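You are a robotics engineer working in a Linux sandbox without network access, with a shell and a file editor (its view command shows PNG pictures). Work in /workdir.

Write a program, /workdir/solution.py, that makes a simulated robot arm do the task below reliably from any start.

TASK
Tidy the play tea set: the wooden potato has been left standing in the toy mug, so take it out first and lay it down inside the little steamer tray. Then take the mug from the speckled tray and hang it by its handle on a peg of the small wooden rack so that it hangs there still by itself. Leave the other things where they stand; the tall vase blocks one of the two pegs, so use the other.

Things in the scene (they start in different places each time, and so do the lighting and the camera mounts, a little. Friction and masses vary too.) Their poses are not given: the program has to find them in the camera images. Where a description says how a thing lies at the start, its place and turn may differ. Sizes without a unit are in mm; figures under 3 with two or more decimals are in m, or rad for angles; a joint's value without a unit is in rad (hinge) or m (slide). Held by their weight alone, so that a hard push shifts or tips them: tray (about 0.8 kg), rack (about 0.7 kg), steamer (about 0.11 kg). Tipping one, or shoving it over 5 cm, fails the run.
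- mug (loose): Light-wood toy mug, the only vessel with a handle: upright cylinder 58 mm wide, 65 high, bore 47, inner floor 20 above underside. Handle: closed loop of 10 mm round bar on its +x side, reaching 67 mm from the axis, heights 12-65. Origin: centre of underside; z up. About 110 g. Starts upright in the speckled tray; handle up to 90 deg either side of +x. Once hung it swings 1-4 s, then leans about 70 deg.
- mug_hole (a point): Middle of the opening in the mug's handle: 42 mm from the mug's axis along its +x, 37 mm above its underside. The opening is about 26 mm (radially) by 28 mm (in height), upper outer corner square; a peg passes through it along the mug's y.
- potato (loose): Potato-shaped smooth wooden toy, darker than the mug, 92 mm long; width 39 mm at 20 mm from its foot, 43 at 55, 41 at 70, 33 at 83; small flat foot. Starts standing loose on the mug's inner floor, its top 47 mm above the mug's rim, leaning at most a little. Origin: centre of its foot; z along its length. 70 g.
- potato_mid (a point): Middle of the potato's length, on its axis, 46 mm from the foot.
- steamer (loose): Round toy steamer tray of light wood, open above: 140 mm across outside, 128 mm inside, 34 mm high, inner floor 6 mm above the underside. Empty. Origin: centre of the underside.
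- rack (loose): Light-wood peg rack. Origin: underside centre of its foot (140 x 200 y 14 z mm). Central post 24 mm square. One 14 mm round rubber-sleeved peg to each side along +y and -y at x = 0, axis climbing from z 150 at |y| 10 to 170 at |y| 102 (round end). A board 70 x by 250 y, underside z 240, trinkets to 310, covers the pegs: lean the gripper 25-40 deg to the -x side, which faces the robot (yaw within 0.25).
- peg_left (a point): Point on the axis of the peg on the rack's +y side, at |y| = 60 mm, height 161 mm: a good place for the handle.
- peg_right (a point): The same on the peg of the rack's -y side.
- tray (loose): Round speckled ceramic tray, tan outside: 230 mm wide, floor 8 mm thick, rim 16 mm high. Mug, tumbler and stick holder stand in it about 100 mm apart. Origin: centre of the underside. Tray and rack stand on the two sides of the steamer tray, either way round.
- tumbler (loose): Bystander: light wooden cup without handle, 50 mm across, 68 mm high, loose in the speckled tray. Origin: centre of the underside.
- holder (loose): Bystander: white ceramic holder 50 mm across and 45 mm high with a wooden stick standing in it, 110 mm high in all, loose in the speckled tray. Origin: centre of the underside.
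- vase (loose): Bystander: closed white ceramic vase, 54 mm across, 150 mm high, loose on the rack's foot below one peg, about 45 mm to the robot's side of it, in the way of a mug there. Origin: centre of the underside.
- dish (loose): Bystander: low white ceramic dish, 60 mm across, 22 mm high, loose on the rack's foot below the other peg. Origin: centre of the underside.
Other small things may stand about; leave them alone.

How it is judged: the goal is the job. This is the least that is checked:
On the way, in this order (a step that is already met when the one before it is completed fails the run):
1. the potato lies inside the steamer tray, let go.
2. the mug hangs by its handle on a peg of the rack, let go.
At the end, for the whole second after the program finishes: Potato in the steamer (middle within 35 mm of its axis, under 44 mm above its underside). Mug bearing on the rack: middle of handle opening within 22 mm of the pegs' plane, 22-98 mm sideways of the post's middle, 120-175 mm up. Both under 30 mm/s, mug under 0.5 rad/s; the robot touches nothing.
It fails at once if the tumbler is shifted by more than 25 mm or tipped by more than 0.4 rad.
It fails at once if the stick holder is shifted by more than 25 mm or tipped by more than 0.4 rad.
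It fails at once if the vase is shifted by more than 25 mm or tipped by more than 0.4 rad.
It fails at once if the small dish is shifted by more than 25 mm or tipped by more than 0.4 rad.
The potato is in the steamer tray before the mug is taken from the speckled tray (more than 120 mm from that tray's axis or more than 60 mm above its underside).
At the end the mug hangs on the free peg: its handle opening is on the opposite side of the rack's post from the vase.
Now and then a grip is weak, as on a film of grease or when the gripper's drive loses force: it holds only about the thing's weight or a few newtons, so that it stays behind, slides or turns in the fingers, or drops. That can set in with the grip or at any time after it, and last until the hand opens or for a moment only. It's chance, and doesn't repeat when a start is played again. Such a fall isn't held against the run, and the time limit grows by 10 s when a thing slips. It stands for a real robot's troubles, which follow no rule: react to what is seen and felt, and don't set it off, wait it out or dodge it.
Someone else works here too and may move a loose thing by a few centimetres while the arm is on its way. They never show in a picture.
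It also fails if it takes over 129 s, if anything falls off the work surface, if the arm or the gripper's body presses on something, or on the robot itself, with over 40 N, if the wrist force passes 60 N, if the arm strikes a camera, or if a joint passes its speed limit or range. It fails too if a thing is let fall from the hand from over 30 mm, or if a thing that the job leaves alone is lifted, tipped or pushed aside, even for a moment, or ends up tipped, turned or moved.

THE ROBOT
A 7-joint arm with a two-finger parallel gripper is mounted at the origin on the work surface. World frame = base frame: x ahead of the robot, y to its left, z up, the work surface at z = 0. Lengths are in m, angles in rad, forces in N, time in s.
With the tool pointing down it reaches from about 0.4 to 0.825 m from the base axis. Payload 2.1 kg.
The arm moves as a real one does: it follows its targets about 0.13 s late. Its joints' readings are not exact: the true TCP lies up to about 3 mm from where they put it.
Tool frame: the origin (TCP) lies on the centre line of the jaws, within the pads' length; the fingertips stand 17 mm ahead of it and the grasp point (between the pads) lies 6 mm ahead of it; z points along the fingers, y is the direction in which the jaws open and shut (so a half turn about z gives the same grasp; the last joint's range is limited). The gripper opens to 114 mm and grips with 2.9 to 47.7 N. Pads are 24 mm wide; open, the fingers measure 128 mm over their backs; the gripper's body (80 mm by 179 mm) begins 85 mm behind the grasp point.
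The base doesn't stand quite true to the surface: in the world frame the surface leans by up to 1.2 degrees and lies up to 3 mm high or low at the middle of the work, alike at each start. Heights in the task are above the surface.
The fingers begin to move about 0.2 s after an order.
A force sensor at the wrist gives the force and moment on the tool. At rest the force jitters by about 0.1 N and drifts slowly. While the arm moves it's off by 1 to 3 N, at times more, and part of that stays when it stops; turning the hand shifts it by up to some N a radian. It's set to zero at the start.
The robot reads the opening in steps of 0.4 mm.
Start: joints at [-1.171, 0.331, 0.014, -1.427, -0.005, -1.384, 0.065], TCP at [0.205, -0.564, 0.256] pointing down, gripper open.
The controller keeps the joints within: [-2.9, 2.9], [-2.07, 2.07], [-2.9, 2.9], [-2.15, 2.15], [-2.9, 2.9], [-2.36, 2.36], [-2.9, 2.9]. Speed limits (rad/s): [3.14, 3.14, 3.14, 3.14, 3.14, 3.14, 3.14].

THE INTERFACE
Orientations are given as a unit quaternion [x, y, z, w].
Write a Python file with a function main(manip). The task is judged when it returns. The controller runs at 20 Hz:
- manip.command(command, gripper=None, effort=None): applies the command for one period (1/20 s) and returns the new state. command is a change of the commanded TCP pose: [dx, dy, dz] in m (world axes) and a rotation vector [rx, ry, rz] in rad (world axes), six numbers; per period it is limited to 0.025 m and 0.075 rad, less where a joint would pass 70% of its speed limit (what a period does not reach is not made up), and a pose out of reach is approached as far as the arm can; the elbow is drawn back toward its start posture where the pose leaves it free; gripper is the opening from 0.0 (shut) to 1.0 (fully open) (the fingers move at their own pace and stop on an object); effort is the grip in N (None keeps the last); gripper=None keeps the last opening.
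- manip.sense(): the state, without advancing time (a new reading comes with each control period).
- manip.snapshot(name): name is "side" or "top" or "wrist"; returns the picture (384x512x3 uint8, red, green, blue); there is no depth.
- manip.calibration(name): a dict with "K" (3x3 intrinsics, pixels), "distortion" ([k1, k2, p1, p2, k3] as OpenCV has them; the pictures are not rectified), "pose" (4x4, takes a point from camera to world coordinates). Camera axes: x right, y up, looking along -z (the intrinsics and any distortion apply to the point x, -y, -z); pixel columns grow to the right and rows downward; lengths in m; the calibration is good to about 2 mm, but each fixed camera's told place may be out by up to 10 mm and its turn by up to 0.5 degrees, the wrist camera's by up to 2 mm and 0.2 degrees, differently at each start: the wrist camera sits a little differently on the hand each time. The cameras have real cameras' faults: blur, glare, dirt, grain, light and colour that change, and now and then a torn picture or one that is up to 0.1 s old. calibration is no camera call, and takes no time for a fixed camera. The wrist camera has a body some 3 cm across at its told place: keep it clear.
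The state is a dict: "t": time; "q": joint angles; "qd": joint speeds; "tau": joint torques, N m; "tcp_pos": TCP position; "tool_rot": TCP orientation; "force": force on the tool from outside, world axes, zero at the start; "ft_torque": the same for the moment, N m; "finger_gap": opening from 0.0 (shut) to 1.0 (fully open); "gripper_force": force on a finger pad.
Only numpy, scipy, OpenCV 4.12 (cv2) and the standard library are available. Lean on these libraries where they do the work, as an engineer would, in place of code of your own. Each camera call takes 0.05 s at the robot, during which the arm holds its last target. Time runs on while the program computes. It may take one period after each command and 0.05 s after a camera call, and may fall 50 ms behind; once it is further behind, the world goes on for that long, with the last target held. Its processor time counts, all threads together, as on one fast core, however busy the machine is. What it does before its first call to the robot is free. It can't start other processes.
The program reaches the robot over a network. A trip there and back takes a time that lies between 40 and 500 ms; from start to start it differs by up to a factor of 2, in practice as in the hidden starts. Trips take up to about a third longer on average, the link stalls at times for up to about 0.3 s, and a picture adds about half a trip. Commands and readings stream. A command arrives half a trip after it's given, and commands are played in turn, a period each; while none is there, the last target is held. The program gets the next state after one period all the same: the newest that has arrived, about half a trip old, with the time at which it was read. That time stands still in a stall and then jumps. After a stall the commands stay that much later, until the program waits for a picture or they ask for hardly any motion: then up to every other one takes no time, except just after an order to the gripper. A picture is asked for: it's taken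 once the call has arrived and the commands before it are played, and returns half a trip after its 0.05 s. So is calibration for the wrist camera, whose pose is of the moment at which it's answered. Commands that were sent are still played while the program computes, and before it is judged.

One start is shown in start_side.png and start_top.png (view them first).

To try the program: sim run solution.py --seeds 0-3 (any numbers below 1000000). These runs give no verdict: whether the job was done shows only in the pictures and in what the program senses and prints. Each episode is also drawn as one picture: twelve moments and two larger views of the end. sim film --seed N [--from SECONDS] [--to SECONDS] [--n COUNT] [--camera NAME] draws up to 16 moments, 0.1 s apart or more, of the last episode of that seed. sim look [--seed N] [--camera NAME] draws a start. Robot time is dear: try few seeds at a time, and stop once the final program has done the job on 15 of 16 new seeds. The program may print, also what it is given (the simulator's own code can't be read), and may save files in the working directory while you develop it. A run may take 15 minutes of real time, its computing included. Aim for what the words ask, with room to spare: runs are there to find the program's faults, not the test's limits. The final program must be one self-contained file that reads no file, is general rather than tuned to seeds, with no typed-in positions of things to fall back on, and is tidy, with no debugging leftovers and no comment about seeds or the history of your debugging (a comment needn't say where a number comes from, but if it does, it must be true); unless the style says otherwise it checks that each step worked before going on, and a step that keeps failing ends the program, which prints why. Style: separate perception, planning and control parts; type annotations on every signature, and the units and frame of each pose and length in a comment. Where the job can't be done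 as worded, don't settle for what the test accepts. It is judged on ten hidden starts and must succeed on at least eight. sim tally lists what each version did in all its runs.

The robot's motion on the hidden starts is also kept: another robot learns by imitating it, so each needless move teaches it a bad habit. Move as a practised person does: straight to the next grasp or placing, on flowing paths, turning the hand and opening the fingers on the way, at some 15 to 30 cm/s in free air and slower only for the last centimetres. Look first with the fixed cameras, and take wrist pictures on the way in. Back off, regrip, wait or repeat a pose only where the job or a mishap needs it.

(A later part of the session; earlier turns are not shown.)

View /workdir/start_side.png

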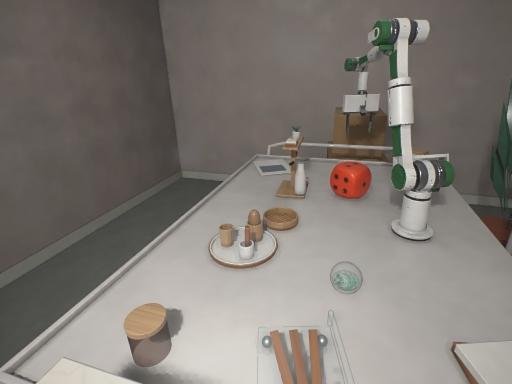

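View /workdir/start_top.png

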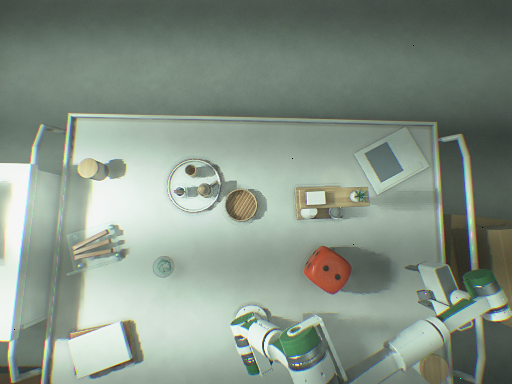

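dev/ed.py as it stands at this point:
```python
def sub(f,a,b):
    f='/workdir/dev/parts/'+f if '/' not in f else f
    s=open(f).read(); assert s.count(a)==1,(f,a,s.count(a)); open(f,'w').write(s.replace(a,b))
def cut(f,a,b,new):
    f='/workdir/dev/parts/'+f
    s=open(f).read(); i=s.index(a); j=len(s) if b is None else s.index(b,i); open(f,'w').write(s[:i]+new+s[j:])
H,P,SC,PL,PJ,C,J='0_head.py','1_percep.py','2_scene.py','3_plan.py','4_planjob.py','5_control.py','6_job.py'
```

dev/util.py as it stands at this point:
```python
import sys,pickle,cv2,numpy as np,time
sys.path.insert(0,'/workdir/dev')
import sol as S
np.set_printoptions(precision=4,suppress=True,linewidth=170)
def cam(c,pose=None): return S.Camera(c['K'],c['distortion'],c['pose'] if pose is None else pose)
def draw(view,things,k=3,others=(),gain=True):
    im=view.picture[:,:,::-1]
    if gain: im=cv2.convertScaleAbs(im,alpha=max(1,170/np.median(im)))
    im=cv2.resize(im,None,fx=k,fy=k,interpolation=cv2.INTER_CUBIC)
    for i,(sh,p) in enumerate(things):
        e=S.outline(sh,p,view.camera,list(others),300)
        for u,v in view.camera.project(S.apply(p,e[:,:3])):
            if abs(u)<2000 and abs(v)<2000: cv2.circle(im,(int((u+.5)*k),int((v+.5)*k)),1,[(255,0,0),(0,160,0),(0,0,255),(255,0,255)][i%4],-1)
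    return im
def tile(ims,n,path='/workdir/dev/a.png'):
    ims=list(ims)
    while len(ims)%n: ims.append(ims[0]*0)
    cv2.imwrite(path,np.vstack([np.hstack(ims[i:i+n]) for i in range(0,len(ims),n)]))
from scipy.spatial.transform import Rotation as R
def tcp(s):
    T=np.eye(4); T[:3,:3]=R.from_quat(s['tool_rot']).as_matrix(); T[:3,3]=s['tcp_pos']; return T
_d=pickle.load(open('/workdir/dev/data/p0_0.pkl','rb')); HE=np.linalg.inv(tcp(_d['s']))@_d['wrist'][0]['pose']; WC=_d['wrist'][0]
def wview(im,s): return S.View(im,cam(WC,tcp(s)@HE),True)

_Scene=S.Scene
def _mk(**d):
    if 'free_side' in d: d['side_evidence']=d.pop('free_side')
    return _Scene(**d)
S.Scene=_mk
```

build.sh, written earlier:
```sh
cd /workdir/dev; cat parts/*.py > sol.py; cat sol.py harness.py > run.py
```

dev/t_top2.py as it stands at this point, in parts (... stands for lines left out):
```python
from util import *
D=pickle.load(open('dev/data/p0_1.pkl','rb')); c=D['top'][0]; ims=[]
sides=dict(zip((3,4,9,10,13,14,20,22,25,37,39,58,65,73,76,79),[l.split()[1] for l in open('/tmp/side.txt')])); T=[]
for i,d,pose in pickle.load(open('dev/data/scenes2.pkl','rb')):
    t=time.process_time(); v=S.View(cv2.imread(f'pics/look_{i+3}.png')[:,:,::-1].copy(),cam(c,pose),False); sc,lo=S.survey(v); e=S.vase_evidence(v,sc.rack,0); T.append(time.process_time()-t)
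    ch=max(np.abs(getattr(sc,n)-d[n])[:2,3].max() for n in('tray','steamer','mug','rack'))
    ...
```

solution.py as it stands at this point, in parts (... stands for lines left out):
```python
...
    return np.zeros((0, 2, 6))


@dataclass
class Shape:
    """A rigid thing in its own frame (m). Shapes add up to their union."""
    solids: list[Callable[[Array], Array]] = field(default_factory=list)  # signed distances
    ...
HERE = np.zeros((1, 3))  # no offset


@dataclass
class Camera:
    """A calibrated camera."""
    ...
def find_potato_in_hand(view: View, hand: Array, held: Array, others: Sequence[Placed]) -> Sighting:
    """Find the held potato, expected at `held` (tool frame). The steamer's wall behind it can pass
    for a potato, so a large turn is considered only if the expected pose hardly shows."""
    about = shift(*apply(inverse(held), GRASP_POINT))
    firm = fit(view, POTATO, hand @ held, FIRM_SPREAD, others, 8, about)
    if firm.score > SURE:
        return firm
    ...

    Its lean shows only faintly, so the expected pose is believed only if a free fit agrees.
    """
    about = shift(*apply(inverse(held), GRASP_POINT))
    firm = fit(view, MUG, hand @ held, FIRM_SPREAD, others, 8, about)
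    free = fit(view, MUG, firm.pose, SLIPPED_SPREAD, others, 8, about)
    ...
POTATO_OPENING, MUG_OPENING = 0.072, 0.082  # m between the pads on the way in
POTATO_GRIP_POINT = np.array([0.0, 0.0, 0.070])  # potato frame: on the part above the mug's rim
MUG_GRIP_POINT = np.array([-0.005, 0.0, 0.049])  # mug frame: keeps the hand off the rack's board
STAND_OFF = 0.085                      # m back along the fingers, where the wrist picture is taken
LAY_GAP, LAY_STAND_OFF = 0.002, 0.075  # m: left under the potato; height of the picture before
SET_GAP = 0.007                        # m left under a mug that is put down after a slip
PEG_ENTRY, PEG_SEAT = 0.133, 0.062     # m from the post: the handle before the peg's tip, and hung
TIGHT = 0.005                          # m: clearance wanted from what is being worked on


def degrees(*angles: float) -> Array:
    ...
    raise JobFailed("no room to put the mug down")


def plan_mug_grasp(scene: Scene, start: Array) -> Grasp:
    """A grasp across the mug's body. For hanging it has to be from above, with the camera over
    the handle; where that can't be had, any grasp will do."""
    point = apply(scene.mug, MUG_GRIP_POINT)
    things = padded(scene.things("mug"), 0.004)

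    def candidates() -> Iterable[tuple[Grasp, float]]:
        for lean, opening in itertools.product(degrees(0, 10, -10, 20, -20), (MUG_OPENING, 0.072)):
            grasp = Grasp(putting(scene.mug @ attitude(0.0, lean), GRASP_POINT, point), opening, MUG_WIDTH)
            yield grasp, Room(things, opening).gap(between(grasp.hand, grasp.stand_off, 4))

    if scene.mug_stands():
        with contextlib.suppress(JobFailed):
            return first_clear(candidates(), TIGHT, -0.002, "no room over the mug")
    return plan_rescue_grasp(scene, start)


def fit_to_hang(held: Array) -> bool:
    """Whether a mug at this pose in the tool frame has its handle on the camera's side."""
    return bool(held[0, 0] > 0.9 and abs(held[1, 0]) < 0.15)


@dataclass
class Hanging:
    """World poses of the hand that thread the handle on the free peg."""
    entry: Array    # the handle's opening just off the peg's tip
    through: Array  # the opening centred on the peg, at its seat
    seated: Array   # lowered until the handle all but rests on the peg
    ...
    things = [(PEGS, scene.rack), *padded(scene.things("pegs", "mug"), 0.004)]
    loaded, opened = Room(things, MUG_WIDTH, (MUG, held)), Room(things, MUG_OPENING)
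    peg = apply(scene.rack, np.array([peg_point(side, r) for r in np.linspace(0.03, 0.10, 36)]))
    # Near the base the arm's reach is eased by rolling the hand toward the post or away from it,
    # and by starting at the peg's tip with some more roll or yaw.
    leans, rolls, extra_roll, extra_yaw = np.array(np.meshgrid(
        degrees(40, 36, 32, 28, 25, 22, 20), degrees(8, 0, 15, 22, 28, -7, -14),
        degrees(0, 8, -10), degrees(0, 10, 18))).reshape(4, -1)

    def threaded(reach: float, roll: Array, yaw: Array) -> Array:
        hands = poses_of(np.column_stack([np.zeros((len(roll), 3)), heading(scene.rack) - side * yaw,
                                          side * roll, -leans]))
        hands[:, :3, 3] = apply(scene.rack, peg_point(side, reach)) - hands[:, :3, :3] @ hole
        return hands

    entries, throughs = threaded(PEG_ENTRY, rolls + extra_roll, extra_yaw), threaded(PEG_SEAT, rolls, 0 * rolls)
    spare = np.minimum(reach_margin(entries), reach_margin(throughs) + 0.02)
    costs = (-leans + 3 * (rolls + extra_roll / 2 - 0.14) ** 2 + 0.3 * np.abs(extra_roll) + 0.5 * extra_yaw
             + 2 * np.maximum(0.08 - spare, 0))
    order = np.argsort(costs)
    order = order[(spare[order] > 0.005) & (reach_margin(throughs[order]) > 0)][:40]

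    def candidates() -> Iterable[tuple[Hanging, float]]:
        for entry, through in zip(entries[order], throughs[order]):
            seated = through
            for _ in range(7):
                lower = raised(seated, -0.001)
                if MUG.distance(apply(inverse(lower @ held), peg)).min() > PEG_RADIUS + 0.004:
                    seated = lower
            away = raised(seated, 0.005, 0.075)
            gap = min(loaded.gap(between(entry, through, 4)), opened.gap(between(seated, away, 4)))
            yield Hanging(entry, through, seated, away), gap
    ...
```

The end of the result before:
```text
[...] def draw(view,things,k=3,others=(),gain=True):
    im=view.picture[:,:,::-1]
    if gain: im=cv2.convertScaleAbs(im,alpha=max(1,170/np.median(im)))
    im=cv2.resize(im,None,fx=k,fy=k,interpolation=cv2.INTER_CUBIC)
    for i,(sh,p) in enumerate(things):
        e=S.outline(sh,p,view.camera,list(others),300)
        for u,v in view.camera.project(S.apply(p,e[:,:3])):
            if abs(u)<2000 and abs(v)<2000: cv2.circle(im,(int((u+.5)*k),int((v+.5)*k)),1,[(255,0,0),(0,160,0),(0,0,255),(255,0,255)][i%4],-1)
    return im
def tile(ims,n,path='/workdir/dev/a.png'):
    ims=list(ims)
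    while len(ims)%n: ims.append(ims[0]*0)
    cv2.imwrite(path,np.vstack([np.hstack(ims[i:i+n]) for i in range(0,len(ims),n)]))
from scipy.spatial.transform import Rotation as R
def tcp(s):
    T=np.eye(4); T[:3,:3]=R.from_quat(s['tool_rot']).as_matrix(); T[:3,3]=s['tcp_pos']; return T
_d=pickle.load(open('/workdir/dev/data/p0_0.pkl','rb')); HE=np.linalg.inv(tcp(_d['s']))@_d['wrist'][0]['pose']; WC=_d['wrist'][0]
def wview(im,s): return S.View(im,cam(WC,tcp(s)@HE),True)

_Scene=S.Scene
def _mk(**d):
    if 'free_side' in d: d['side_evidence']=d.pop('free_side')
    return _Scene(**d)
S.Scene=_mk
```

```bash
cd /workdir/dev; cp -r parts parts_v14; python3 - <<'E'
from ed import *
sub(PJ,"""STAND_OFF = 0.085 ""","""MUG_SKEW = np.pi / 10                  # rad: the mug's wall has ten flats, the nearest this far from square on
STAND_OFF = 0.085 """)
cut(PJ,"def plan_mug_grasp(","@dataclass\nclass Hanging",'''def plan_mug_grasp(scene: Scene, start: Array) -> Grasp:
    """A grasp across the mug's body. For hanging it has to be from above, with the camera over
    the handle, and on two flats of the wall, since pinched corners twist out of the pads.
    Where that can't be had, any grasp will do."""
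    things = padded(scene.things("mug"), 0.004)
    skews = SIGN * scene.free_side * np.array([MUG_SKEW, -MUG_SKEW])

    def candidates() -> Iterable[tuple[Grasp, float]]:
        for lean, skew, opening in itertools.product(degrees(0, 10, -10, 20, -20), skews, (MUG_OPENING, 0.072)):
            flats = scene.mug @ turn(skew * Z)
            hand = putting(flats @ attitude(0.0, lean), GRASP_POINT, apply(flats, MUG_GRIP_POINT))
            grasp = Grasp(hand, opening, MUG_WIDTH)
            yield grasp, Room(things, opening).gap(between(grasp.hand, grasp.stand_off, 4))

    if scene.mug_stands():
        with contextlib.suppress(JobFailed):
            return first_clear(candidates(), TIGHT, -0.002, "no room over the mug")
    return plan_rescue_grasp(scene, start)


def fit_to_hang(held: Array) -> bool:
    """Whether a mug at this pose in the tool frame has its handle on the camera's side."""
    return bool(held[0, 0] > 0.85 and abs(held[1, 0]) < 0.4)


''')
cut(PJ,"    # Near the base the arm's reach is eased","    def candidates() -> Iterable[tuple[Hanging","""    # Near the base the arm's reach is eased by rolling the hand toward the post or away from it,
    # and by starting at the peg's tip with some more roll or yaw. Turning the hand about the mug's
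    # axis takes out the grip's skew, but brings a corner of the hand nearer to the rack's board.
    skew = np.arcsin(held[1, 0])
    leans, rolls, twists, extra_roll, extra_yaw = np.reshape(np.meshgrid(
        degrees(40, 36, 32, 28, 25, 22, 20), degrees(8, 0, 15, 22, 28, -7, -14), skew * np.array([1, 0.7, 0.35, 0]),
        degrees(0, 8, -10), degrees(0, 10, 18)), (5, -1))
    twisted = Rotation.from_rotvec(np.outer(twists, held[:3, 2])).as_matrix()

    def threaded(reach: float, roll: Array, yaw: Array) -> Array:
        hands = poses_of(np.column_stack([np.zeros((len(roll), 3)), heading(scene.rack) - side * yaw,
                                          side * roll, -leans]))
        hands[:, :3, :3] = hands[:, :3, :3] @ twisted
        hands[:, :3, 3] = apply(scene.rack, peg_point(side, reach)) - hands[:, :3, :3] @ hole
        return hands

    entries, throughs = threaded(PEG_ENTRY, rolls + extra_roll, extra_yaw), threaded(PEG_SEAT, rolls, 0 * rolls)
    at_entry, at_seat = reach_margin(entries), reach_margin(throughs)
    spare = np.minimum(at_entry, at_seat + 0.02)
    slant = (unit(peg[-1] - peg[0]) @ (entries + 2 * throughs)[:, :3, :3] / 3) @ held[:3, :3]  # mug frame
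    costs = (-leans + 4 * slant[:, 0] ** 2 + 2 * slant[:, 2] ** 2 + 0.3 * np.abs(extra_roll) + 0.5 * extra_yaw
             + 2 * np.maximum(0.08 - spare, 0))
    order = np.argsort(costs)
    order = order[(spare[order] > 0.005) & (at_seat[order] > 0)]
    order = order[np.sort(np.unique(order // 9, return_index=True)[1])][:60]  # the best entry for each seat

""")
sub(PJ,"TIGHT = 0.005 ","SIGN = 1\nTIGHT = 0.005 ")
sub(SC,"""    about = shift(*apply(inverse(held), GRASP_POINT))
    firm = fit(view, MUG,""","""    about = shift(*apply(inverse(held), GRASP_POINT)) @ turn(np.arctan2(-held[1, 0], held[1, 1]) * Z)
    firm = fit(view, MUG,""")
E
sh build.sh
cat > t40.py <<'E'
from util import *
L=pickle.load(open('dev/data/scenes2.pkl','rb')); D=pickle.load(open('dev/data/p0_1.pkl','rb')); start=tcp(D['s'])
tv=S.View(D['top'][1],cam(D['top'][0]),False); clut=S.find_clutter(tv)
for i,d,_ in L[int(sys.argv[1])::int(sys.argv[2])]:
    d=dict(d); d['clutter']=clut; sc=S.Scene(**d); side=sc.free_side; o=[]
    sc.potato=sc.steamer@S.LYING_POTATO
    for sg in (1,-1,0):
        S.SIGN=sg
        try:
            G=S.plan_mug_grasp(sc,start); held=S.gripped_mug(G,sc.mug); t=time.process_time(); h=S.plan_hanging(sc,held); t=time.process_time()-t
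            pd=S.unit(sc.rack[:3,:3]@(S.peg_point(side,.1)-S.peg_point(side,.03))); m=h.through@held
            a=np.degrees(np.arcsin(pd@m[:3,:3]))[[0,2]].round(); e=np.degrees(np.arcsin(pd@(h.entry@held)[:3,:3]))[[0,2]].round()
            lean=np.degrees(np.arctan2(h.through[:3,2]@sc.rack[:3,0],-h.through[2,2]))
            things=[(S.PEGS,sc.rack),*S.padded(sc.things('pegs','mug'),0.004)]
            g=S.Room(things[1:],.058,(S.MUG,held)).gap(S.between(h.entry,h.through,4)); gp=S.Room(things[:1],.058,(S.MUG,held)).gap(S.between(h.entry,h.through,12))
            v=S.plan_rack_view(sc,held,h.entry,cam(WC,HE))
            o+=[f'| sk{np.degrees(np.arcsin(held[1,0]))*side:4.0f} L{lean:3.0f} thr{a[0]:4.0f}{a[1]:4.0f} en{e[0]:4.0f}{e[1]:4.0f} g{g*1000:3.0f} p{gp*1000:4.1f} v{S.travel_time(v,h.entry):.1f} c{t:.2f}']
        except S.JobFailed as e: o+=['| FAIL '+str(e)]
    print(f'{i:3d}',sc.rack[:2,3].round(2),f'{side*np.sign(sc.rack[1,3]):2.0f}',*o,flush=True)
E
cd ..; for k in 0 1 2 3; do python3 dev/t40.py $k 4 > /tmp/o$k.txt & done; wait; cat /tmp/o?.txt | sort -n
```

```text
  2 [0.62 0.28]  1 | sk  18 L 41 thr  -1  -2 en  -1  -2 g 10 p 6.5 v0.2 c0.03 | sk -18 L 41 thr  -1  -2 en  -1  -2 g 14 p 6.5 v0.2 c0.03 | sk  -0 L 41 thr  -1  -2 en  -1  -2 g 23 p 6.5 v0.2 c0.03
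  3 [ 0.57 -0.29]  1 | sk  18 L 41 thr  -2  -3 en  -2  -3 g 10 p 6.5 v0.2 c0.03 | sk -18 L 41 thr  -2  -3 en  -2  -3 g 14 p 6.5 v0.2 c0.03 | sk   0 L 41 thr  -2  -3 en  -2  -3 g 23 p 6.5 v0.2 c0.04
  4 [0.59 0.18] -1 | sk  18 L 34 thr  -5  -9 en -10 -16 g 10 p 6.2 v0.2 c0.32 | sk -18 L 30 thr   1  -9 en   1  -9 g  4 p 6.5 v0.3 c0.08 | sk   0 L 26 thr   2   3 en  -2  -4 g  6 p 6.5 v0.3 c0.14
  5 [ 0.51 -0.33] -1 | sk  18 L 37 thr  -1  -2 en  -6  -8 g  7 p 6.5 v0.4 c0.08 | sk -18 L 34 thr   1  -8 en   1  -8 g 10 p 6.5 v0.7 c0.03 | sk   0 L 29 thr  -1  -2 en  -1  -2 g 14 p 6.5 v0.4 c0.03
  6 [0.61 0.3 ] -1 | sk  18 L 37 thr  -2  -3 en  -7  -9 g  9 p 6.4 v0.2 c0.03 | sk -18 L 38 thr  -1  -8 en  -1  -8 g 14 p 6.5 v0.2 c0.03 | sk   0 L 37 thr  -2  -3 en  -7  -9 g 23 p 6.4 v0.2 c0.03
  7 [ 0.55 -0.24] -1 | sk  18 L 33 thr  -6  -2 en -11  -9 g  8 p 6.1 v0.5 c0.22 | sk -18 L 34 thr   1  -8 en   1  -8 g 10 p 6.5 v0.7 c0.09 | sk  -0 L 26 thr  -1  -2 en  -1  -2 g  9 p 6.5 v0.5 c0.03
  8 [0.56 0.22] -1 | sk  18 L 25 thr -10  17 en -10  17 g  7 p 5.9 v0.3 c0.40 | sk -18 L 25 thr  16  10 en   7  15 g  1 p 4.9 v0.3 c0.56 | sk   0 L 25 thr   2   3 en   2   3 g  5 p 6.5 v0.6 c0.16
  9 [ 0.53 -0.27]  1 | sk  18 L 40 thr   2   3 en   2   3 g 10 p 6.5 v0.2 c0.03 | sk -18 L 40 thr   2   3 en   2   3 g 11 p 6.5 v0.2 c0.03 | sk  -0 L 40 thr   2   3 en   2   3 g 21 p 6.5 v0.2 c0.03
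 10 [0.61 0.19] -1 | sk  18 L 33 thr  -7  -3 en -11 -10 g  9 p 6.0 v0.2 c0.28 | sk -18 L 30 thr   1  -9 en   1  -9 g  4 p 6.5 v0.2 c0.03 | sk   0 L 26 thr   2   3 en   2   3 g  6 p 6.5 v0.3 c0.10
 11 [0.59 0.26]  1 | sk  18 L 41 thr  -2   4 en  -2   4 g 15 p 6.5 v0.2 c0.03 | sk -18 L 41 thr  -1  -2 en  -1  -2 g 14 p 6.5 v0.2 c0.03 | sk  -0 L 41 thr  -1  -2 en  -1  -2 g 23 p 6.5 v0.2 c0.03
 12 [ 0.63 -0.19] -1 | sk  18 L 37 thr  -1  -2 en  -1  -2 g  4 p 6.5 v0.2 c0.03 | sk -18 L 42 thr  -0  -7 en  -0  -7 g 19 p 6.5 v0.2 c0.03 | sk   0 L 37 thr  -1  -2 en  -1  -2 g 23 p 6.5 v0.3 c0.03
 13 [ 0.63 -0.19] -1 | sk  18 L 37 thr  -1  -2 en  -1  -2 g  4 p 6.5 v0.3 c0.03 | sk -18 L 37 thr  -1  -2 en  -1  -2 g 10 p 6.5 v0.2 c0.03 | sk   0 L 37 thr  -1  -2 en  -1  -2 g 23 p 6.5 v0.3 c0.03
 14 [ 0.53 -0.17]  1 | sk  18 L 40 thr  -4   9 en  -4   9 g 21 p 6.5 v0.2 c0.03 | sk -18 L 40 thr   7   9 en   2   3 g 12 p 6.2 v0.2 c0.03 | sk   0 L 40 thr   7   9 en   2   3 g 18 p 6.2 v0.2 c0.03
 15 [0.57 0.31]  1 | sk  18 L 41 thr  -1  -2 en  -1  -2 g 10 p 6.5 v0.2 c0.03 | sk -18 L 41 thr  -1  -2 en  -1  -2 g 14 p 6.5 v0.2 c0.03 | sk   0 L 41 thr  -1  -2 en  -1  -2 g 23 p 6.5 v0.2 c0.03
 16 [ 0.56 -0.32] -1 | sk  18 L 37 thr  -1  -2 en  -1  -2 g  4 p 6.5 v0.3 c0.03 | sk -18 L 42 thr  -0  -7 en  -0  -7 g 18 p 6.5 v0.2 c0.03 | sk  -0 L 37 thr  -1  -2 en  -1  -2 g 23 p 6.5 v0.3 c0.03
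 17 [0.58 0.22] -1 | sk  18 L 29 thr -13  -3 en -17 -10 g  8 p 5.2 v0.3 c0.51 | sk -18 L 30 thr   7  -9 en   7  -9 g  5 p 6.4 v0.5 c0.28 | sk   0 L 25 thr   2   3 en  -2  -4 g  6 p 6.5 v0.3 c0.20
 18 [ 0.56 -0.24] -1 | sk  18 L 33 thr  -6  -2 en  -6  -2 g  3 p 6.3 v0.4 c0.15 | sk -18 L 33 thr  -1  -2 en  -1  -2 g  4 p 6.5 v0.6 c0.07 | sk  -0 L 29 thr  -1  -2 en  -1  -2 g 14 p 6.5 v0.5 c0.03
 19 [ 0.48 -0.31]  1 | sk  18 L 40 thr   1  14 en   1  14 g 20 p 6.5 v0.2 c0.03 | sk -18 L 36 thr   7   9 en   2   3 g  7 p 6.3 v0.2 c0.04 | sk  -0 L 32 thr   6  10 en   2   3 g 18 p 6.4 v0.2 c0.03
 20 [ 0.56 -0.19] -1 | sk  18 L 33 thr  -6  -2 en -11  -8 g  8 p 6.1 v0.5 c0.27 | sk -18 L 34 thr   1  -8 en   1  -8 g 10 p 6.5 v0.7 c0.08 | sk   0 L 26 thr  -1  -2 en  -1  -2 g  9 p 6.5 v0.5 c0.04
 21 [0.57 0.31]  1 | sk  18 L 41 thr  -1  -2 en  -1  -2 g 10 p 6.5 v0.2 c0.03 | sk -18 L 41 thr  -1  -2 en  -1  -2 g 14 p 6.5 v0.2 c0.03 | sk  -0 L 41 thr  -1  -2 en  -1  -2 g 23 p 6.5 v0.2 c0.03
 22 [ 0.64 -0.08]  1 | sk  18 L 40 thr   2   9 en   2   9 g 15 p 6.5 v0.2 c0.03 | sk -18 L 40 thr   7   9 en   7   9 g 12 p 6.2 v0.2 c0.03 | sk   0 L 40 thr   7   9 en   7   9 g 18 p 6.2 v0.2 c0.03
 23 [0.56 0.29]  1 | sk  18 L 41 thr  -2   4 en  -2   4 g 15 p 6.5 v0.2 c0.03 | sk -18 L 41 thr   3   4 en   3   4 g 11 p 6.5 v0.2 c0.03 | sk   0 L 41 thr   3   4 en   3   4 g 21 p 6.5 v0.2 c0.03
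 24 [ 0.58 -0.27] -1 | sk  18 L 37 thr  -1  -2 en  -1  -2 g  4 p 6.5 v0.3 c0.04 | sk -18 L 44 thr   2 -11 en   2 -11 g 15 p 6.5 v0.1 c0.03 | sk   0 L 37 thr  -1  -2 en  -1  -2 g 23 p 6.5 v0.3 c0.03
 25 [0.57 0.29]  1 | sk  18 L 40 thr  -2   4 en  -2   4 g 15 p 6.5 v0.2 c0.03 | sk -18 L 40 thr   3   4 en   3   4 g 11 p 6.5 v0.2 c0.03 | sk  -0 L 40 thr   3   4 en   3   4 g 21 p 6.5 v0.2 c0.03
 26 [0.65 0.15]  1 | sk  18 L 32 thr  -3   4 en  -3   4 g  3 p 6.5 v0.2 c0.04 | sk -18 L 33 thr  -1  -2 en  -1  -2 g  4 p 6.5 v0.3 c0.03 | sk   0 L 33 thr  -1  -2 en  -1  -2 g 19 p 6.5 v0.2 c0.03
 27 [ 0.51 -0.31] -1 | sk  18 L 38 thr  -5  -7 en -10 -14 g 16 p 6.2 v0.3 c0.18 | sk -18 L 34 thr   1  -8 en   1  -8 g 10 p 6.5 v0.7 c0.07 | sk  -0 L 26 thr  -1  -2 en  -1  -2 g  9 p 6.5 v0.5 c0.03
 28 [0.54 0.33]  1 | sk  18 L 41 thr  -1  -2 en  -1  -2 g 10 p 6.5 v0.2 c0.03 | sk -18 L 41 thr  -1  -2 en  -1  -2 g 14 p 6.5 v0.2 c0.03 | sk  -0 L 41 thr  -1  -2 en  -1  -2 g 23 p 6.5 v0.2 c0.03
 29 [0.67 0.14]  1 | sk  18 L 41 thr  -2   4 en  -2   4 g 15 p 6.5 v0.2 c0.03 | sk -18 L 41 thr   3   4 en   3   4 g 11 p 6.5 v0.2 c0.03 | sk  -0 L 41 thr   3   4 en   3   4 g 21 p 6.5 v0.2 c0.03
 30 [0.54 0.32] -1 | sk  18 L 33 thr  -7  -3 en -11 -10 g  9 p 6.0 v0.2 c0.33 | sk -18 L 30 thr   7  -9 en   7  -9 g  4 p 6.4 v0.2 c0.11 | sk   0 L 25 thr   2   3 en   2   3 g  6 p 6.5 v0.3 c0.10
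 31 [ 0.62 -0.24]  1 | sk  18 L 40 thr  -3   3 en  -3   3 g 15 p 6.5 v0.2 c0.03 | sk -18 L 40 thr   2   3 en   2   3 g 11 p 6.5 v0.2 c0.03 | sk  -0 L 40 thr   2   3 en   2   3 g 21 p 6.5 v0.2 c0.03
 32 [ 0.53 -0.22] -1 | sk  18 L 29 thr  -9   4 en -13  -3 g  4 p 5.7 v0.6 c0.39 | sk -18 L 30 thr   7  -8 en   7  -8 g  9 p 6.3 v0.5 c0.23 | sk  -0 L 23 thr  -1  -2 en  -1  -2 g  5 p 6.5 v0.5 c0.03
 33 [ 0.53 -0.3 ]  1 | sk  18 L 40 thr  -3   3 en  -3   3 g 15 p 6.5 v0.2 c0.03 | sk -18 L 40 thr   2   3 en   2   3 g 11 p 6.5 v0.2 c0.03 | sk   0 L 40 thr   2   3 en   2   3 g 21 p 6.5 v0.2 c0.03
 34 [0.59 0.33]  1 | sk  18 L 40 thr  -2   4 en  -2   4 g 15 p 6.5 v0.2 c0.03 | sk -18 L 40 thr   3   4 en   3   4 g 10 p 6.5 v0.2 c0.03 | sk   0 L 40 thr   3   4 en   3   4 g 21 p 6.5 v0.2 c0.03
 35 [ 0.58 -0.31] -1 | sk  18 L 41 thr  -1  -1 en  -1  -1 g  9 p 6.5 v0.2 c0.03 | sk -18 L 41 thr  -1  -1 en  -1  -1 g 13 p 6.5 v0.2 c0.03 | sk   0 L 41 thr  -1  -1 en  -1  -1 g 23 p 6.5 v0.2 c0.03
 36 [0.64 0.24]  1 | sk  18 L 40 thr  -2   4 en  -2   4 g 15 p 6.5 v0.2 c0.04 | sk -18 L 40 thr   3   4 en   3   4 g 11 p 6.5 v0.2 c0.03 | sk   0 L 40 thr   3   4 en   3   4 g 21 p 6.5 v0.2 c0.03
 37 [ 0.46 -0.24]  1 | sk  18 L 40 thr   0  14 en   0  14 g 20 p 6.5 v0.2 c0.03 | sk -18 L 36 thr   7   9 en   2   3 g  7 p 6.3 v0.2 c0.03 | sk  -0 L 36 thr   7   9 en   2   3 g 18 p 6.3 v0.2 c0.03
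 38 [0.66 0.1 ] -1 | sk  18 L 32 thr  -4   3 en  -4   3 g  3 p 6.5 v0.2 c0.04 | sk -18 L 33 thr  -2  -3 en  -2  -3 g  4 p 6.5 v0.2 c0.04 | sk  -0 L 32 thr   2   3 en   2   3 g 18 p 6.5 v0.2 c0.03
 39 [ 0.54 -0.15]  1 | sk  18 L 32 thr  -2  16 en  -2  16 g 11 p 6.5 v0.2 c0.06 | sk -18 L 33 thr  13  21 en   9  15 g  6 p 5.3 v0.2 c0.20 | sk  -0 L 25 thr   5  10 en   5  10 g  9 p 6.5 v0.2 c0.07
 40 [ 0.5  -0.29]  1 | sk  18 L 40 thr   1  14 en   1  14 g 20 p 6.5 v0.2 c0.03 | sk -18 L 36 thr   7   9 en   2   3 g  7 p 6.3 v0.2 c0.03 | sk  -0 L 36 thr   7   9 en   2   3 g 18 p 6.3 v0.2 c0.03
 41 [0.53 0.31] -1 | sk  18 L 25 thr -13  10 en -13  10 g  7 p 5.6 v0.5 c0.55 | sk -18 L 30 thr   7  -9 en   7  -9 g  4 p 6.4 v0.5 c0.28 | sk   0 L 25 thr   1   3 en   1   3 g  5 p 6.5 v0.5 c0.13
 42 [0.56 0.26]  1 | sk  18 L 32 thr  -3   4 en  -3   4 g  3 p 6.5 v0.2 c0.03 | sk -18 L 36 thr   8  10 en   3   4 g  7 p 6.2 v0.2 c0.10 | sk   0 L 29 thr  -1  -2 en  -1  -2 g 13 p 6.5 v0.2 c0.03
 43 [0.69 0.15]  1 | sk  18 L 32 thr  -3   4 en  -3   4 g  3 p 6.5 v0.2 c0.04 | sk -18 L 33 thr  -1  -2 en  -1  -2 g  4 p 6.5 v0.2 c0.03 | sk   0 L 33 thr  -1  -2 en  -1  -2 g 19 p 6.5 v0.2 c0.03
 44 [0.53 0.32]  1 | sk  18 L 32 thr   2  11 en   2  11 g  3 p 6.5 v0.2 c0.05 | sk -18 L 36 thr   8  11 en   3   4 g  7 p 6.2 v0.2 c0.13 | sk   0 L 29 thr  -1  -2 en  -1  -2 g 13 p 6.5 v0.2 c0.04
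 45 [0.56 0.2 ]  1 | sk  18 L 28 thr  -5  11 en  -5  11 g  4 p 6.5 v0.2 c0.12 | sk -18 L 30 thr   7  -8 en   7  -8 g  8 p 6.3 v0.4 c0.25 | sk   0 L 26 thr  -1  -2 en  -1  -2 g  9 p 6.5 v0.3 c0.03
 46 [0.61 0.32]  1 | sk  18 L 40 thr  -2   4 en  -2   4 g 15 p 6.5 v0.2 c0.03 | sk -18 L 40 thr   3   4 en   3   4 g 10 p 6.5 v0.2 c0.03 | sk   0 L 40 thr   3   4 en   3   4 g 21 p 6.5 v0.2 c0.03
 47 [0.62 0.23]  1 | sk  18 L 41 thr  -1  -2 en  -1  -2 g 10 p 6.5 v0.2 c0.03 | sk -18 L 41 thr  -1  -2 en  -1  -2 g 14 p 6.5 v0.2 c0.03 | sk   0 L 41 thr  -1  -2 en  -1  -2 g 23 p 6.5 v0.2 c0.03
 48 [0.5  0.34]  1 | sk  18 L 40 thr  -3  10 en  -3  10 g 21 p 6.5 v0.2 c0.04 | sk -18 L 36 thr   8  10 en   3   4 g  7 p 6.2 v0.2 c0.04 | sk   0 L 32 thr   3   4 en   3   4 g 19 p 6.5 v0.2 c0.03
 49 [0.53 0.23]  1 | sk  18 L 28 thr  -5  11 en  -5  11 g  4 p 6.5 v0.2 c0.09 | sk -18 L 32 thr  11  17 en   6  10 g  4 p 5.9 v0.2 c0.25 | sk   0 L 25 thr   2   5 en   2   5 g  9 p 6.5 v0.2 c0.03
 50 [0.65 0.22] -1 | sk  18 L 32 thr  -4   3 en  -4   3 g  3 p 6.5 v0.2 c0.04 | sk -18 L 33 thr  -2  -3 en  -2  -3 g  4 p 6.5 v0.2 c0.04 | sk   0 L 32 thr   2   3 en   2   3 g 18 p 6.5 v0.2 c0.03
 51 [ 0.68 -0.15] -1 | sk  18 L 37 thr  -1  -2 en  -6  -8 g  8 p 6.5 v0.2 c0.03 | sk -18 L 44 thr   2 -12 en   2 -12 g 14 p 6.5 v0.1 c0.03 | sk   0 L 37 thr  -1  -2 en  -6  -8 g 23 p 6.5 v0.3 c0.03
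 52 [ 0.6 -0.3]  1 | sk  18 L 40 thr   2   9 en   2   9 g 15 p 6.5 v0.2 c0.03 | sk -18 L 40 thr   7   9 en   7   9 g 13 p 6.2 v0.2 c0.03 | sk  -0 L 40 thr   7   9 en   7   9 g 18 p 6.2 v0.2 c0.03
 53 [ 0.55 -0.28]  1 | sk  18 L 40 thr   2   3 en   2   3 g 10 p 6.5 v0.2 c0.03 | sk -18 L 40 thr   2   3 en   2   3 g 11 p 6.5 v0.2 c0.03 | sk   0 L 40 thr   2   3 en   2   3 g 21 p 6.5 v0.2 c0.03
 54 [ 0.49 -0.23]  1 | sk  18 L 40 thr   0  14 en   0  14 g 20 p 6.5 v0.2 c0.03 | sk -18 L 36 thr   7   9 en   2   3 g  7 p 6.3 v0.2 c0.03 | sk   0 L 32 thr   6  10 en   6  10 g 18 p 6.4 v0.2 c0.03
 55 [ 0.47 -0.29]  1 | sk  18 L 40 thr   1  14 en   1  14 g 20 p 6.5 v0.2 c0.03 | sk -18 L 36 thr   7   9 en   2   3 g  7 p 6.3 v0.2 c0.04 | sk   0 L 32 thr   6  10 en   2   3 g 18 p 6.4 v0.2 c0.03
 56 [0.61 0.19] -1 | sk  18 L 32 thr   1  10 en   1  10 g  3 p 6.5 v0.2 c0.09 | sk -18 L 30 thr   7  -9 en   7  -9 g  4 p 6.4 v0.5 c0.25 | sk  -0 L 28 thr   2   3 en   2   3 g 12 p 6.5 v0.3 c0.03
 57 [0.53 0.17] -1 | FAIL the free peg is out of the arm's reach | FAIL the free peg is out of the arm's reach | FAIL the free peg is out of the arm's reach
 58 [ 0.7  -0.14]  1 | sk  18 L 40 thr   1  14 en   1  14 g 20 p 6.5 v0.2 c0.03 | sk -18 L 33 thr  -2  -3 en  -2  -3 g  4 p 6.5 v0.2 c0.03 | sk  -0 L 33 thr  -2  -3 en  -2  -3 g 15 p 6.5 v0.2 c0.03
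 59 [ 0.53 -0.28]  1 | sk  18 L 40 thr  -3   3 en  -3   3 g 15 p 6.5 v0.2 c0.03 | sk -18 L 40 thr   2   3 en   2   3 g 11 p 6.5 v0.2 c0.03 | sk   0 L 40 thr   2   3 en   2   3 g 21 p 6.5 v0.2 c0.03
 60 [ 0.6 -0.3]  1 | sk  18 L 40 thr   2   3 en   2   3 g  9 p 6.5 v0.2 c0.03 | sk -18 L 40 thr   2   3 en   2   3 g 11 p 6.5 v0.2 c0.03 | sk  -0 L 40 thr   2   3 en   2   3 g 21 p 6.5 v0.2 c0.03
 61 [ 0.6  -0.23] -1 | sk  18 L 37 thr  -1  -2 en  -1  -2 g  3 p 6.5 v0.3 c0.03 | sk -18 L 44 thr   2 -11 en   2 -11 g 15 p 6.5 v0.1 c0.03 | sk  -0 L 37 thr  -1  -2 en  -1  -2 g 23 p 6.5 v0.3 c0.03
 62 [ 0.66 -0.2 ]  1 | sk  18 L 40 thr   2   9 en   2   9 g 15 p 6.5 v0.2 c0.03 | sk -18 L 40 thr   7   9 en   7   9 g 12 p 6.2 v0.2 c0.03 | sk  -0 L 40 thr   7   9 en   7   9 g 18 p 6.2 v0.2 c0.03
 63 [ 0.55 -0.26]  1 | sk  18 L 40 thr   2   3 en   2   3 g 10 p 6.5 v0.2 c0.03 | sk -18 L 40 thr   2   3 en   2   3 g 11 p 6.5 v0.2 c0.03 | sk  -0 L 40 thr   2   3 en   2   3 g 21 p 6.5 v0.2 c0.03
 64 [ 0.61 -0.16] -1 | sk  18 L 37 thr  -1  -2 en  -1  -2 g  4 p 6.5 v0.3 c0.04 | sk -18 L 33 thr  -1  -2 en  -1  -2 g  4 p 6.5 v0.5 c0.03 | sk  -0 L 33 thr  -1  -2 en  -1  -2 g 19 p 6.5 v0.3 c0.03
 65 [ 0.61 -0.32]  1 | sk  18 L 40 thr   2   3 en   2   3 g 10 p 6.5 v0.2 c0.03 | sk -18 L 40 thr   2   3 en   2   3 g 11 p 6.5 v0.2 c0.03 | sk  -0 L 40 thr   2   3 en   2   3 g 21 p 6.5 v0.2 c0.03
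 66 [ 0.54 -0.29] -1 | sk  18 L 37 thr  -1  -2 en  -6  -8 g  7 p 6.5 v0.4 c0.03 | sk -18 L 38 thr   0  -7 en   0  -7 g 14 p 6.5 v0.2 c0.03 | sk   0 L 37 thr  -1  -2 en  -6  -8 g 23 p 6.5 v0.4 c0.03
 67 [ 0.56 -0.25] -1 | sk  18 L 37 thr  -1  -2 en  -6  -8 g  7 p 6.5 v0.4 c0.11 | sk -18 L 34 thr   1  -8 en   1  -8 g 10 p 6.5 v0.3 c0.04 | sk  -0 L 29 thr  -1  -2 en  -1  -2 g 14 p 6.5 v0.5 c0.03
 68 [0.69 0.15]  1 | sk  18 L 40 thr   1  15 en   1  15 g 19 p 6.5 v0.2 c0.03 | sk -18 L 33 thr  -1  -2 en  -1  -2 g  4 p 6.5 v0.3 c0.03 | sk   0 L 33 thr  -1  -2 en  -1  -2 g 19 p 6.5 v0.2 c0.03
 69 [0.69 0.16]  1 | sk  18 L 40 thr   1  15 en   1  15 g 19 p 6.5 v0.2 c0.03 | sk -18 L 33 thr  -1  -2 en  -1  -2 g  4 p 6.5 v0.2 c0.03 | sk   0 L 33 thr  -1  -2 en  -1  -2 g 19 p 6.5 v0.2 c0.03
 70 [0.5  0.29]  1 | sk  18 L 28 thr  -5  12 en  -5  12 g  4 p 6.5 v0.2 c0.12 | sk -18 L 33 thr  14  23 en  10  16 g  6 p 5.1 v0.2 c0.47 | sk   0 L 25 thr   2   5 en   2   5 g  9 p 6.5 v0.2 c0.03
 71 [0.6  0.33] -1 | sk  18 L 32 thr  -4   3 en  -4   3 g  3 p 6.5 v0.2 c0.04 | sk -18 L 33 thr  -2  -3 en  -2  -3 g  4 p 6.5 v0.2 c0.03 | sk  -0 L 33 thr  -2  -3 en  -2  -3 g 15 p 6.5 v0.2 c0.03
 72 [ 0.55 -0.27] -1 | sk  18 L 33 thr  -6  -2 en  -6  -2 g  3 p 6.3 v0.4 c0.12 | sk -18 L 34 thr   1  -8 en   1  -8 g 10 p 6.5 v0.3 c0.04 | sk   0 L 29 thr  -1  -2 en  -1  -2 g 14 p 6.5 v0.5 c0.03
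 73 [ 0.49 -0.32]  1 | sk  18 L 40 thr   2   3 en   2   3 g  9 p 6.5 v0.2 c0.03 | sk -18 L 40 thr   2   3 en   2   3 g 11 p 6.5 v0.2 c0.03 | sk   0 L 40 thr   2   3 en   2   3 g 21 p 6.5 v0.2 c0.03
 74 [ 0.51 -0.32]  1 | sk  18 L 41 thr  -2  -3 en  -2  -3 g 10 p 6.5 v0.2 c0.03 | sk -18 L 41 thr  -2  -3 en  -2  -3 g 14 p 6.5 v0.2 c0.03 | sk  -0 L 41 thr  -2  -3 en  -2  -3 g 23 p 6.5 v0.2 c0.03
 75 [0.64 0.27] -1 | sk  18 L 32 thr  -4   3 en  -4   3 g  3 p 6.5 v0.2 c0.05 | sk -18 L 33 thr  -2  -3 en  -2  -3 g  4 p 6.5 v0.2 c0.03 | sk  -0 L 33 thr  -2  -3 en  -2  -3 g 15 p 6.5 v0.2 c0.03
 76 [0.62 0.27]  1 | sk  18 L 40 thr   3  10 en   3  10 g 15 p 6.5 v0.2 c0.03 | sk -18 L 36 thr   3   4 en   3   4 g  7 p 6.5 v0.2 c0.03 | sk   0 L 36 thr   3   4 en   3   4 g 21 p 6.5 v0.2 c0.03
 77 [ 0.56 -0.31]  1 | sk  18 L 40 thr   2   3 en   2   3 g 10 p 6.5 v0.2 c0.03 | sk -18 L 40 thr   2   3 en   2   3 g 11 p 6.5 v0.2 c0.03 | sk   0 L 40 thr   2   3 en   2   3 g 21 p 6.5 v0.2 c0.03
 78 [ 0.47 -0.29] -1 | sk  18 L 34 thr  -5  -8 en  -9 -14 g  8 p 6.3 v0.4 c0.06 | sk -18 L 34 thr   1  -8 en  -4 -14 g  6 p 6.5 v0.3 c0.02 | sk  -0 L 29 thr  -1  -2 en  -5  -9 g 13 p 6.5 v0.4 c0.03
 79 [ 0.46 -0.25]  1 | sk  18 L 29 thr  -3  16 en  -3  16 g  6 p 6.5 v0.2 c0.05 | sk -18 L 33 thr  13  21 en   9  15 g  7 p 5.3 v0.2 c0.15 | sk   0 L 26 thr   8  17 en   5  10 g  9 p 6.2 v0.2 c0.15
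 80 [ 0.6  -0.29] -1 | sk  18 L 41 thr  -1  -2 en  -1  -2 g 10 p 6.5 v0.2 c0.03 | sk -18 L 41 thr  -1  -2 en  -1  -2 g 13 p 6.5 v0.2 c0.03 | sk   0 L 41 thr  -1  -2 en  -1  -2 g 23 p 6.5 v0.2 c0.03
 81 [ 0.49 -0.32] -1 | sk  18 L 37 thr  -1  -2 en  -6  -8 g  7 p 6.5 v0.4 c0.06 | sk -18 L 38 thr   0  -7 en  -5 -14 g  4 p 6.5 v0.4 c0.03 | sk  -0 L 33 thr  -1  -2 en  -5  -8 g 19 p 6.5 v0.4 c0.03
```

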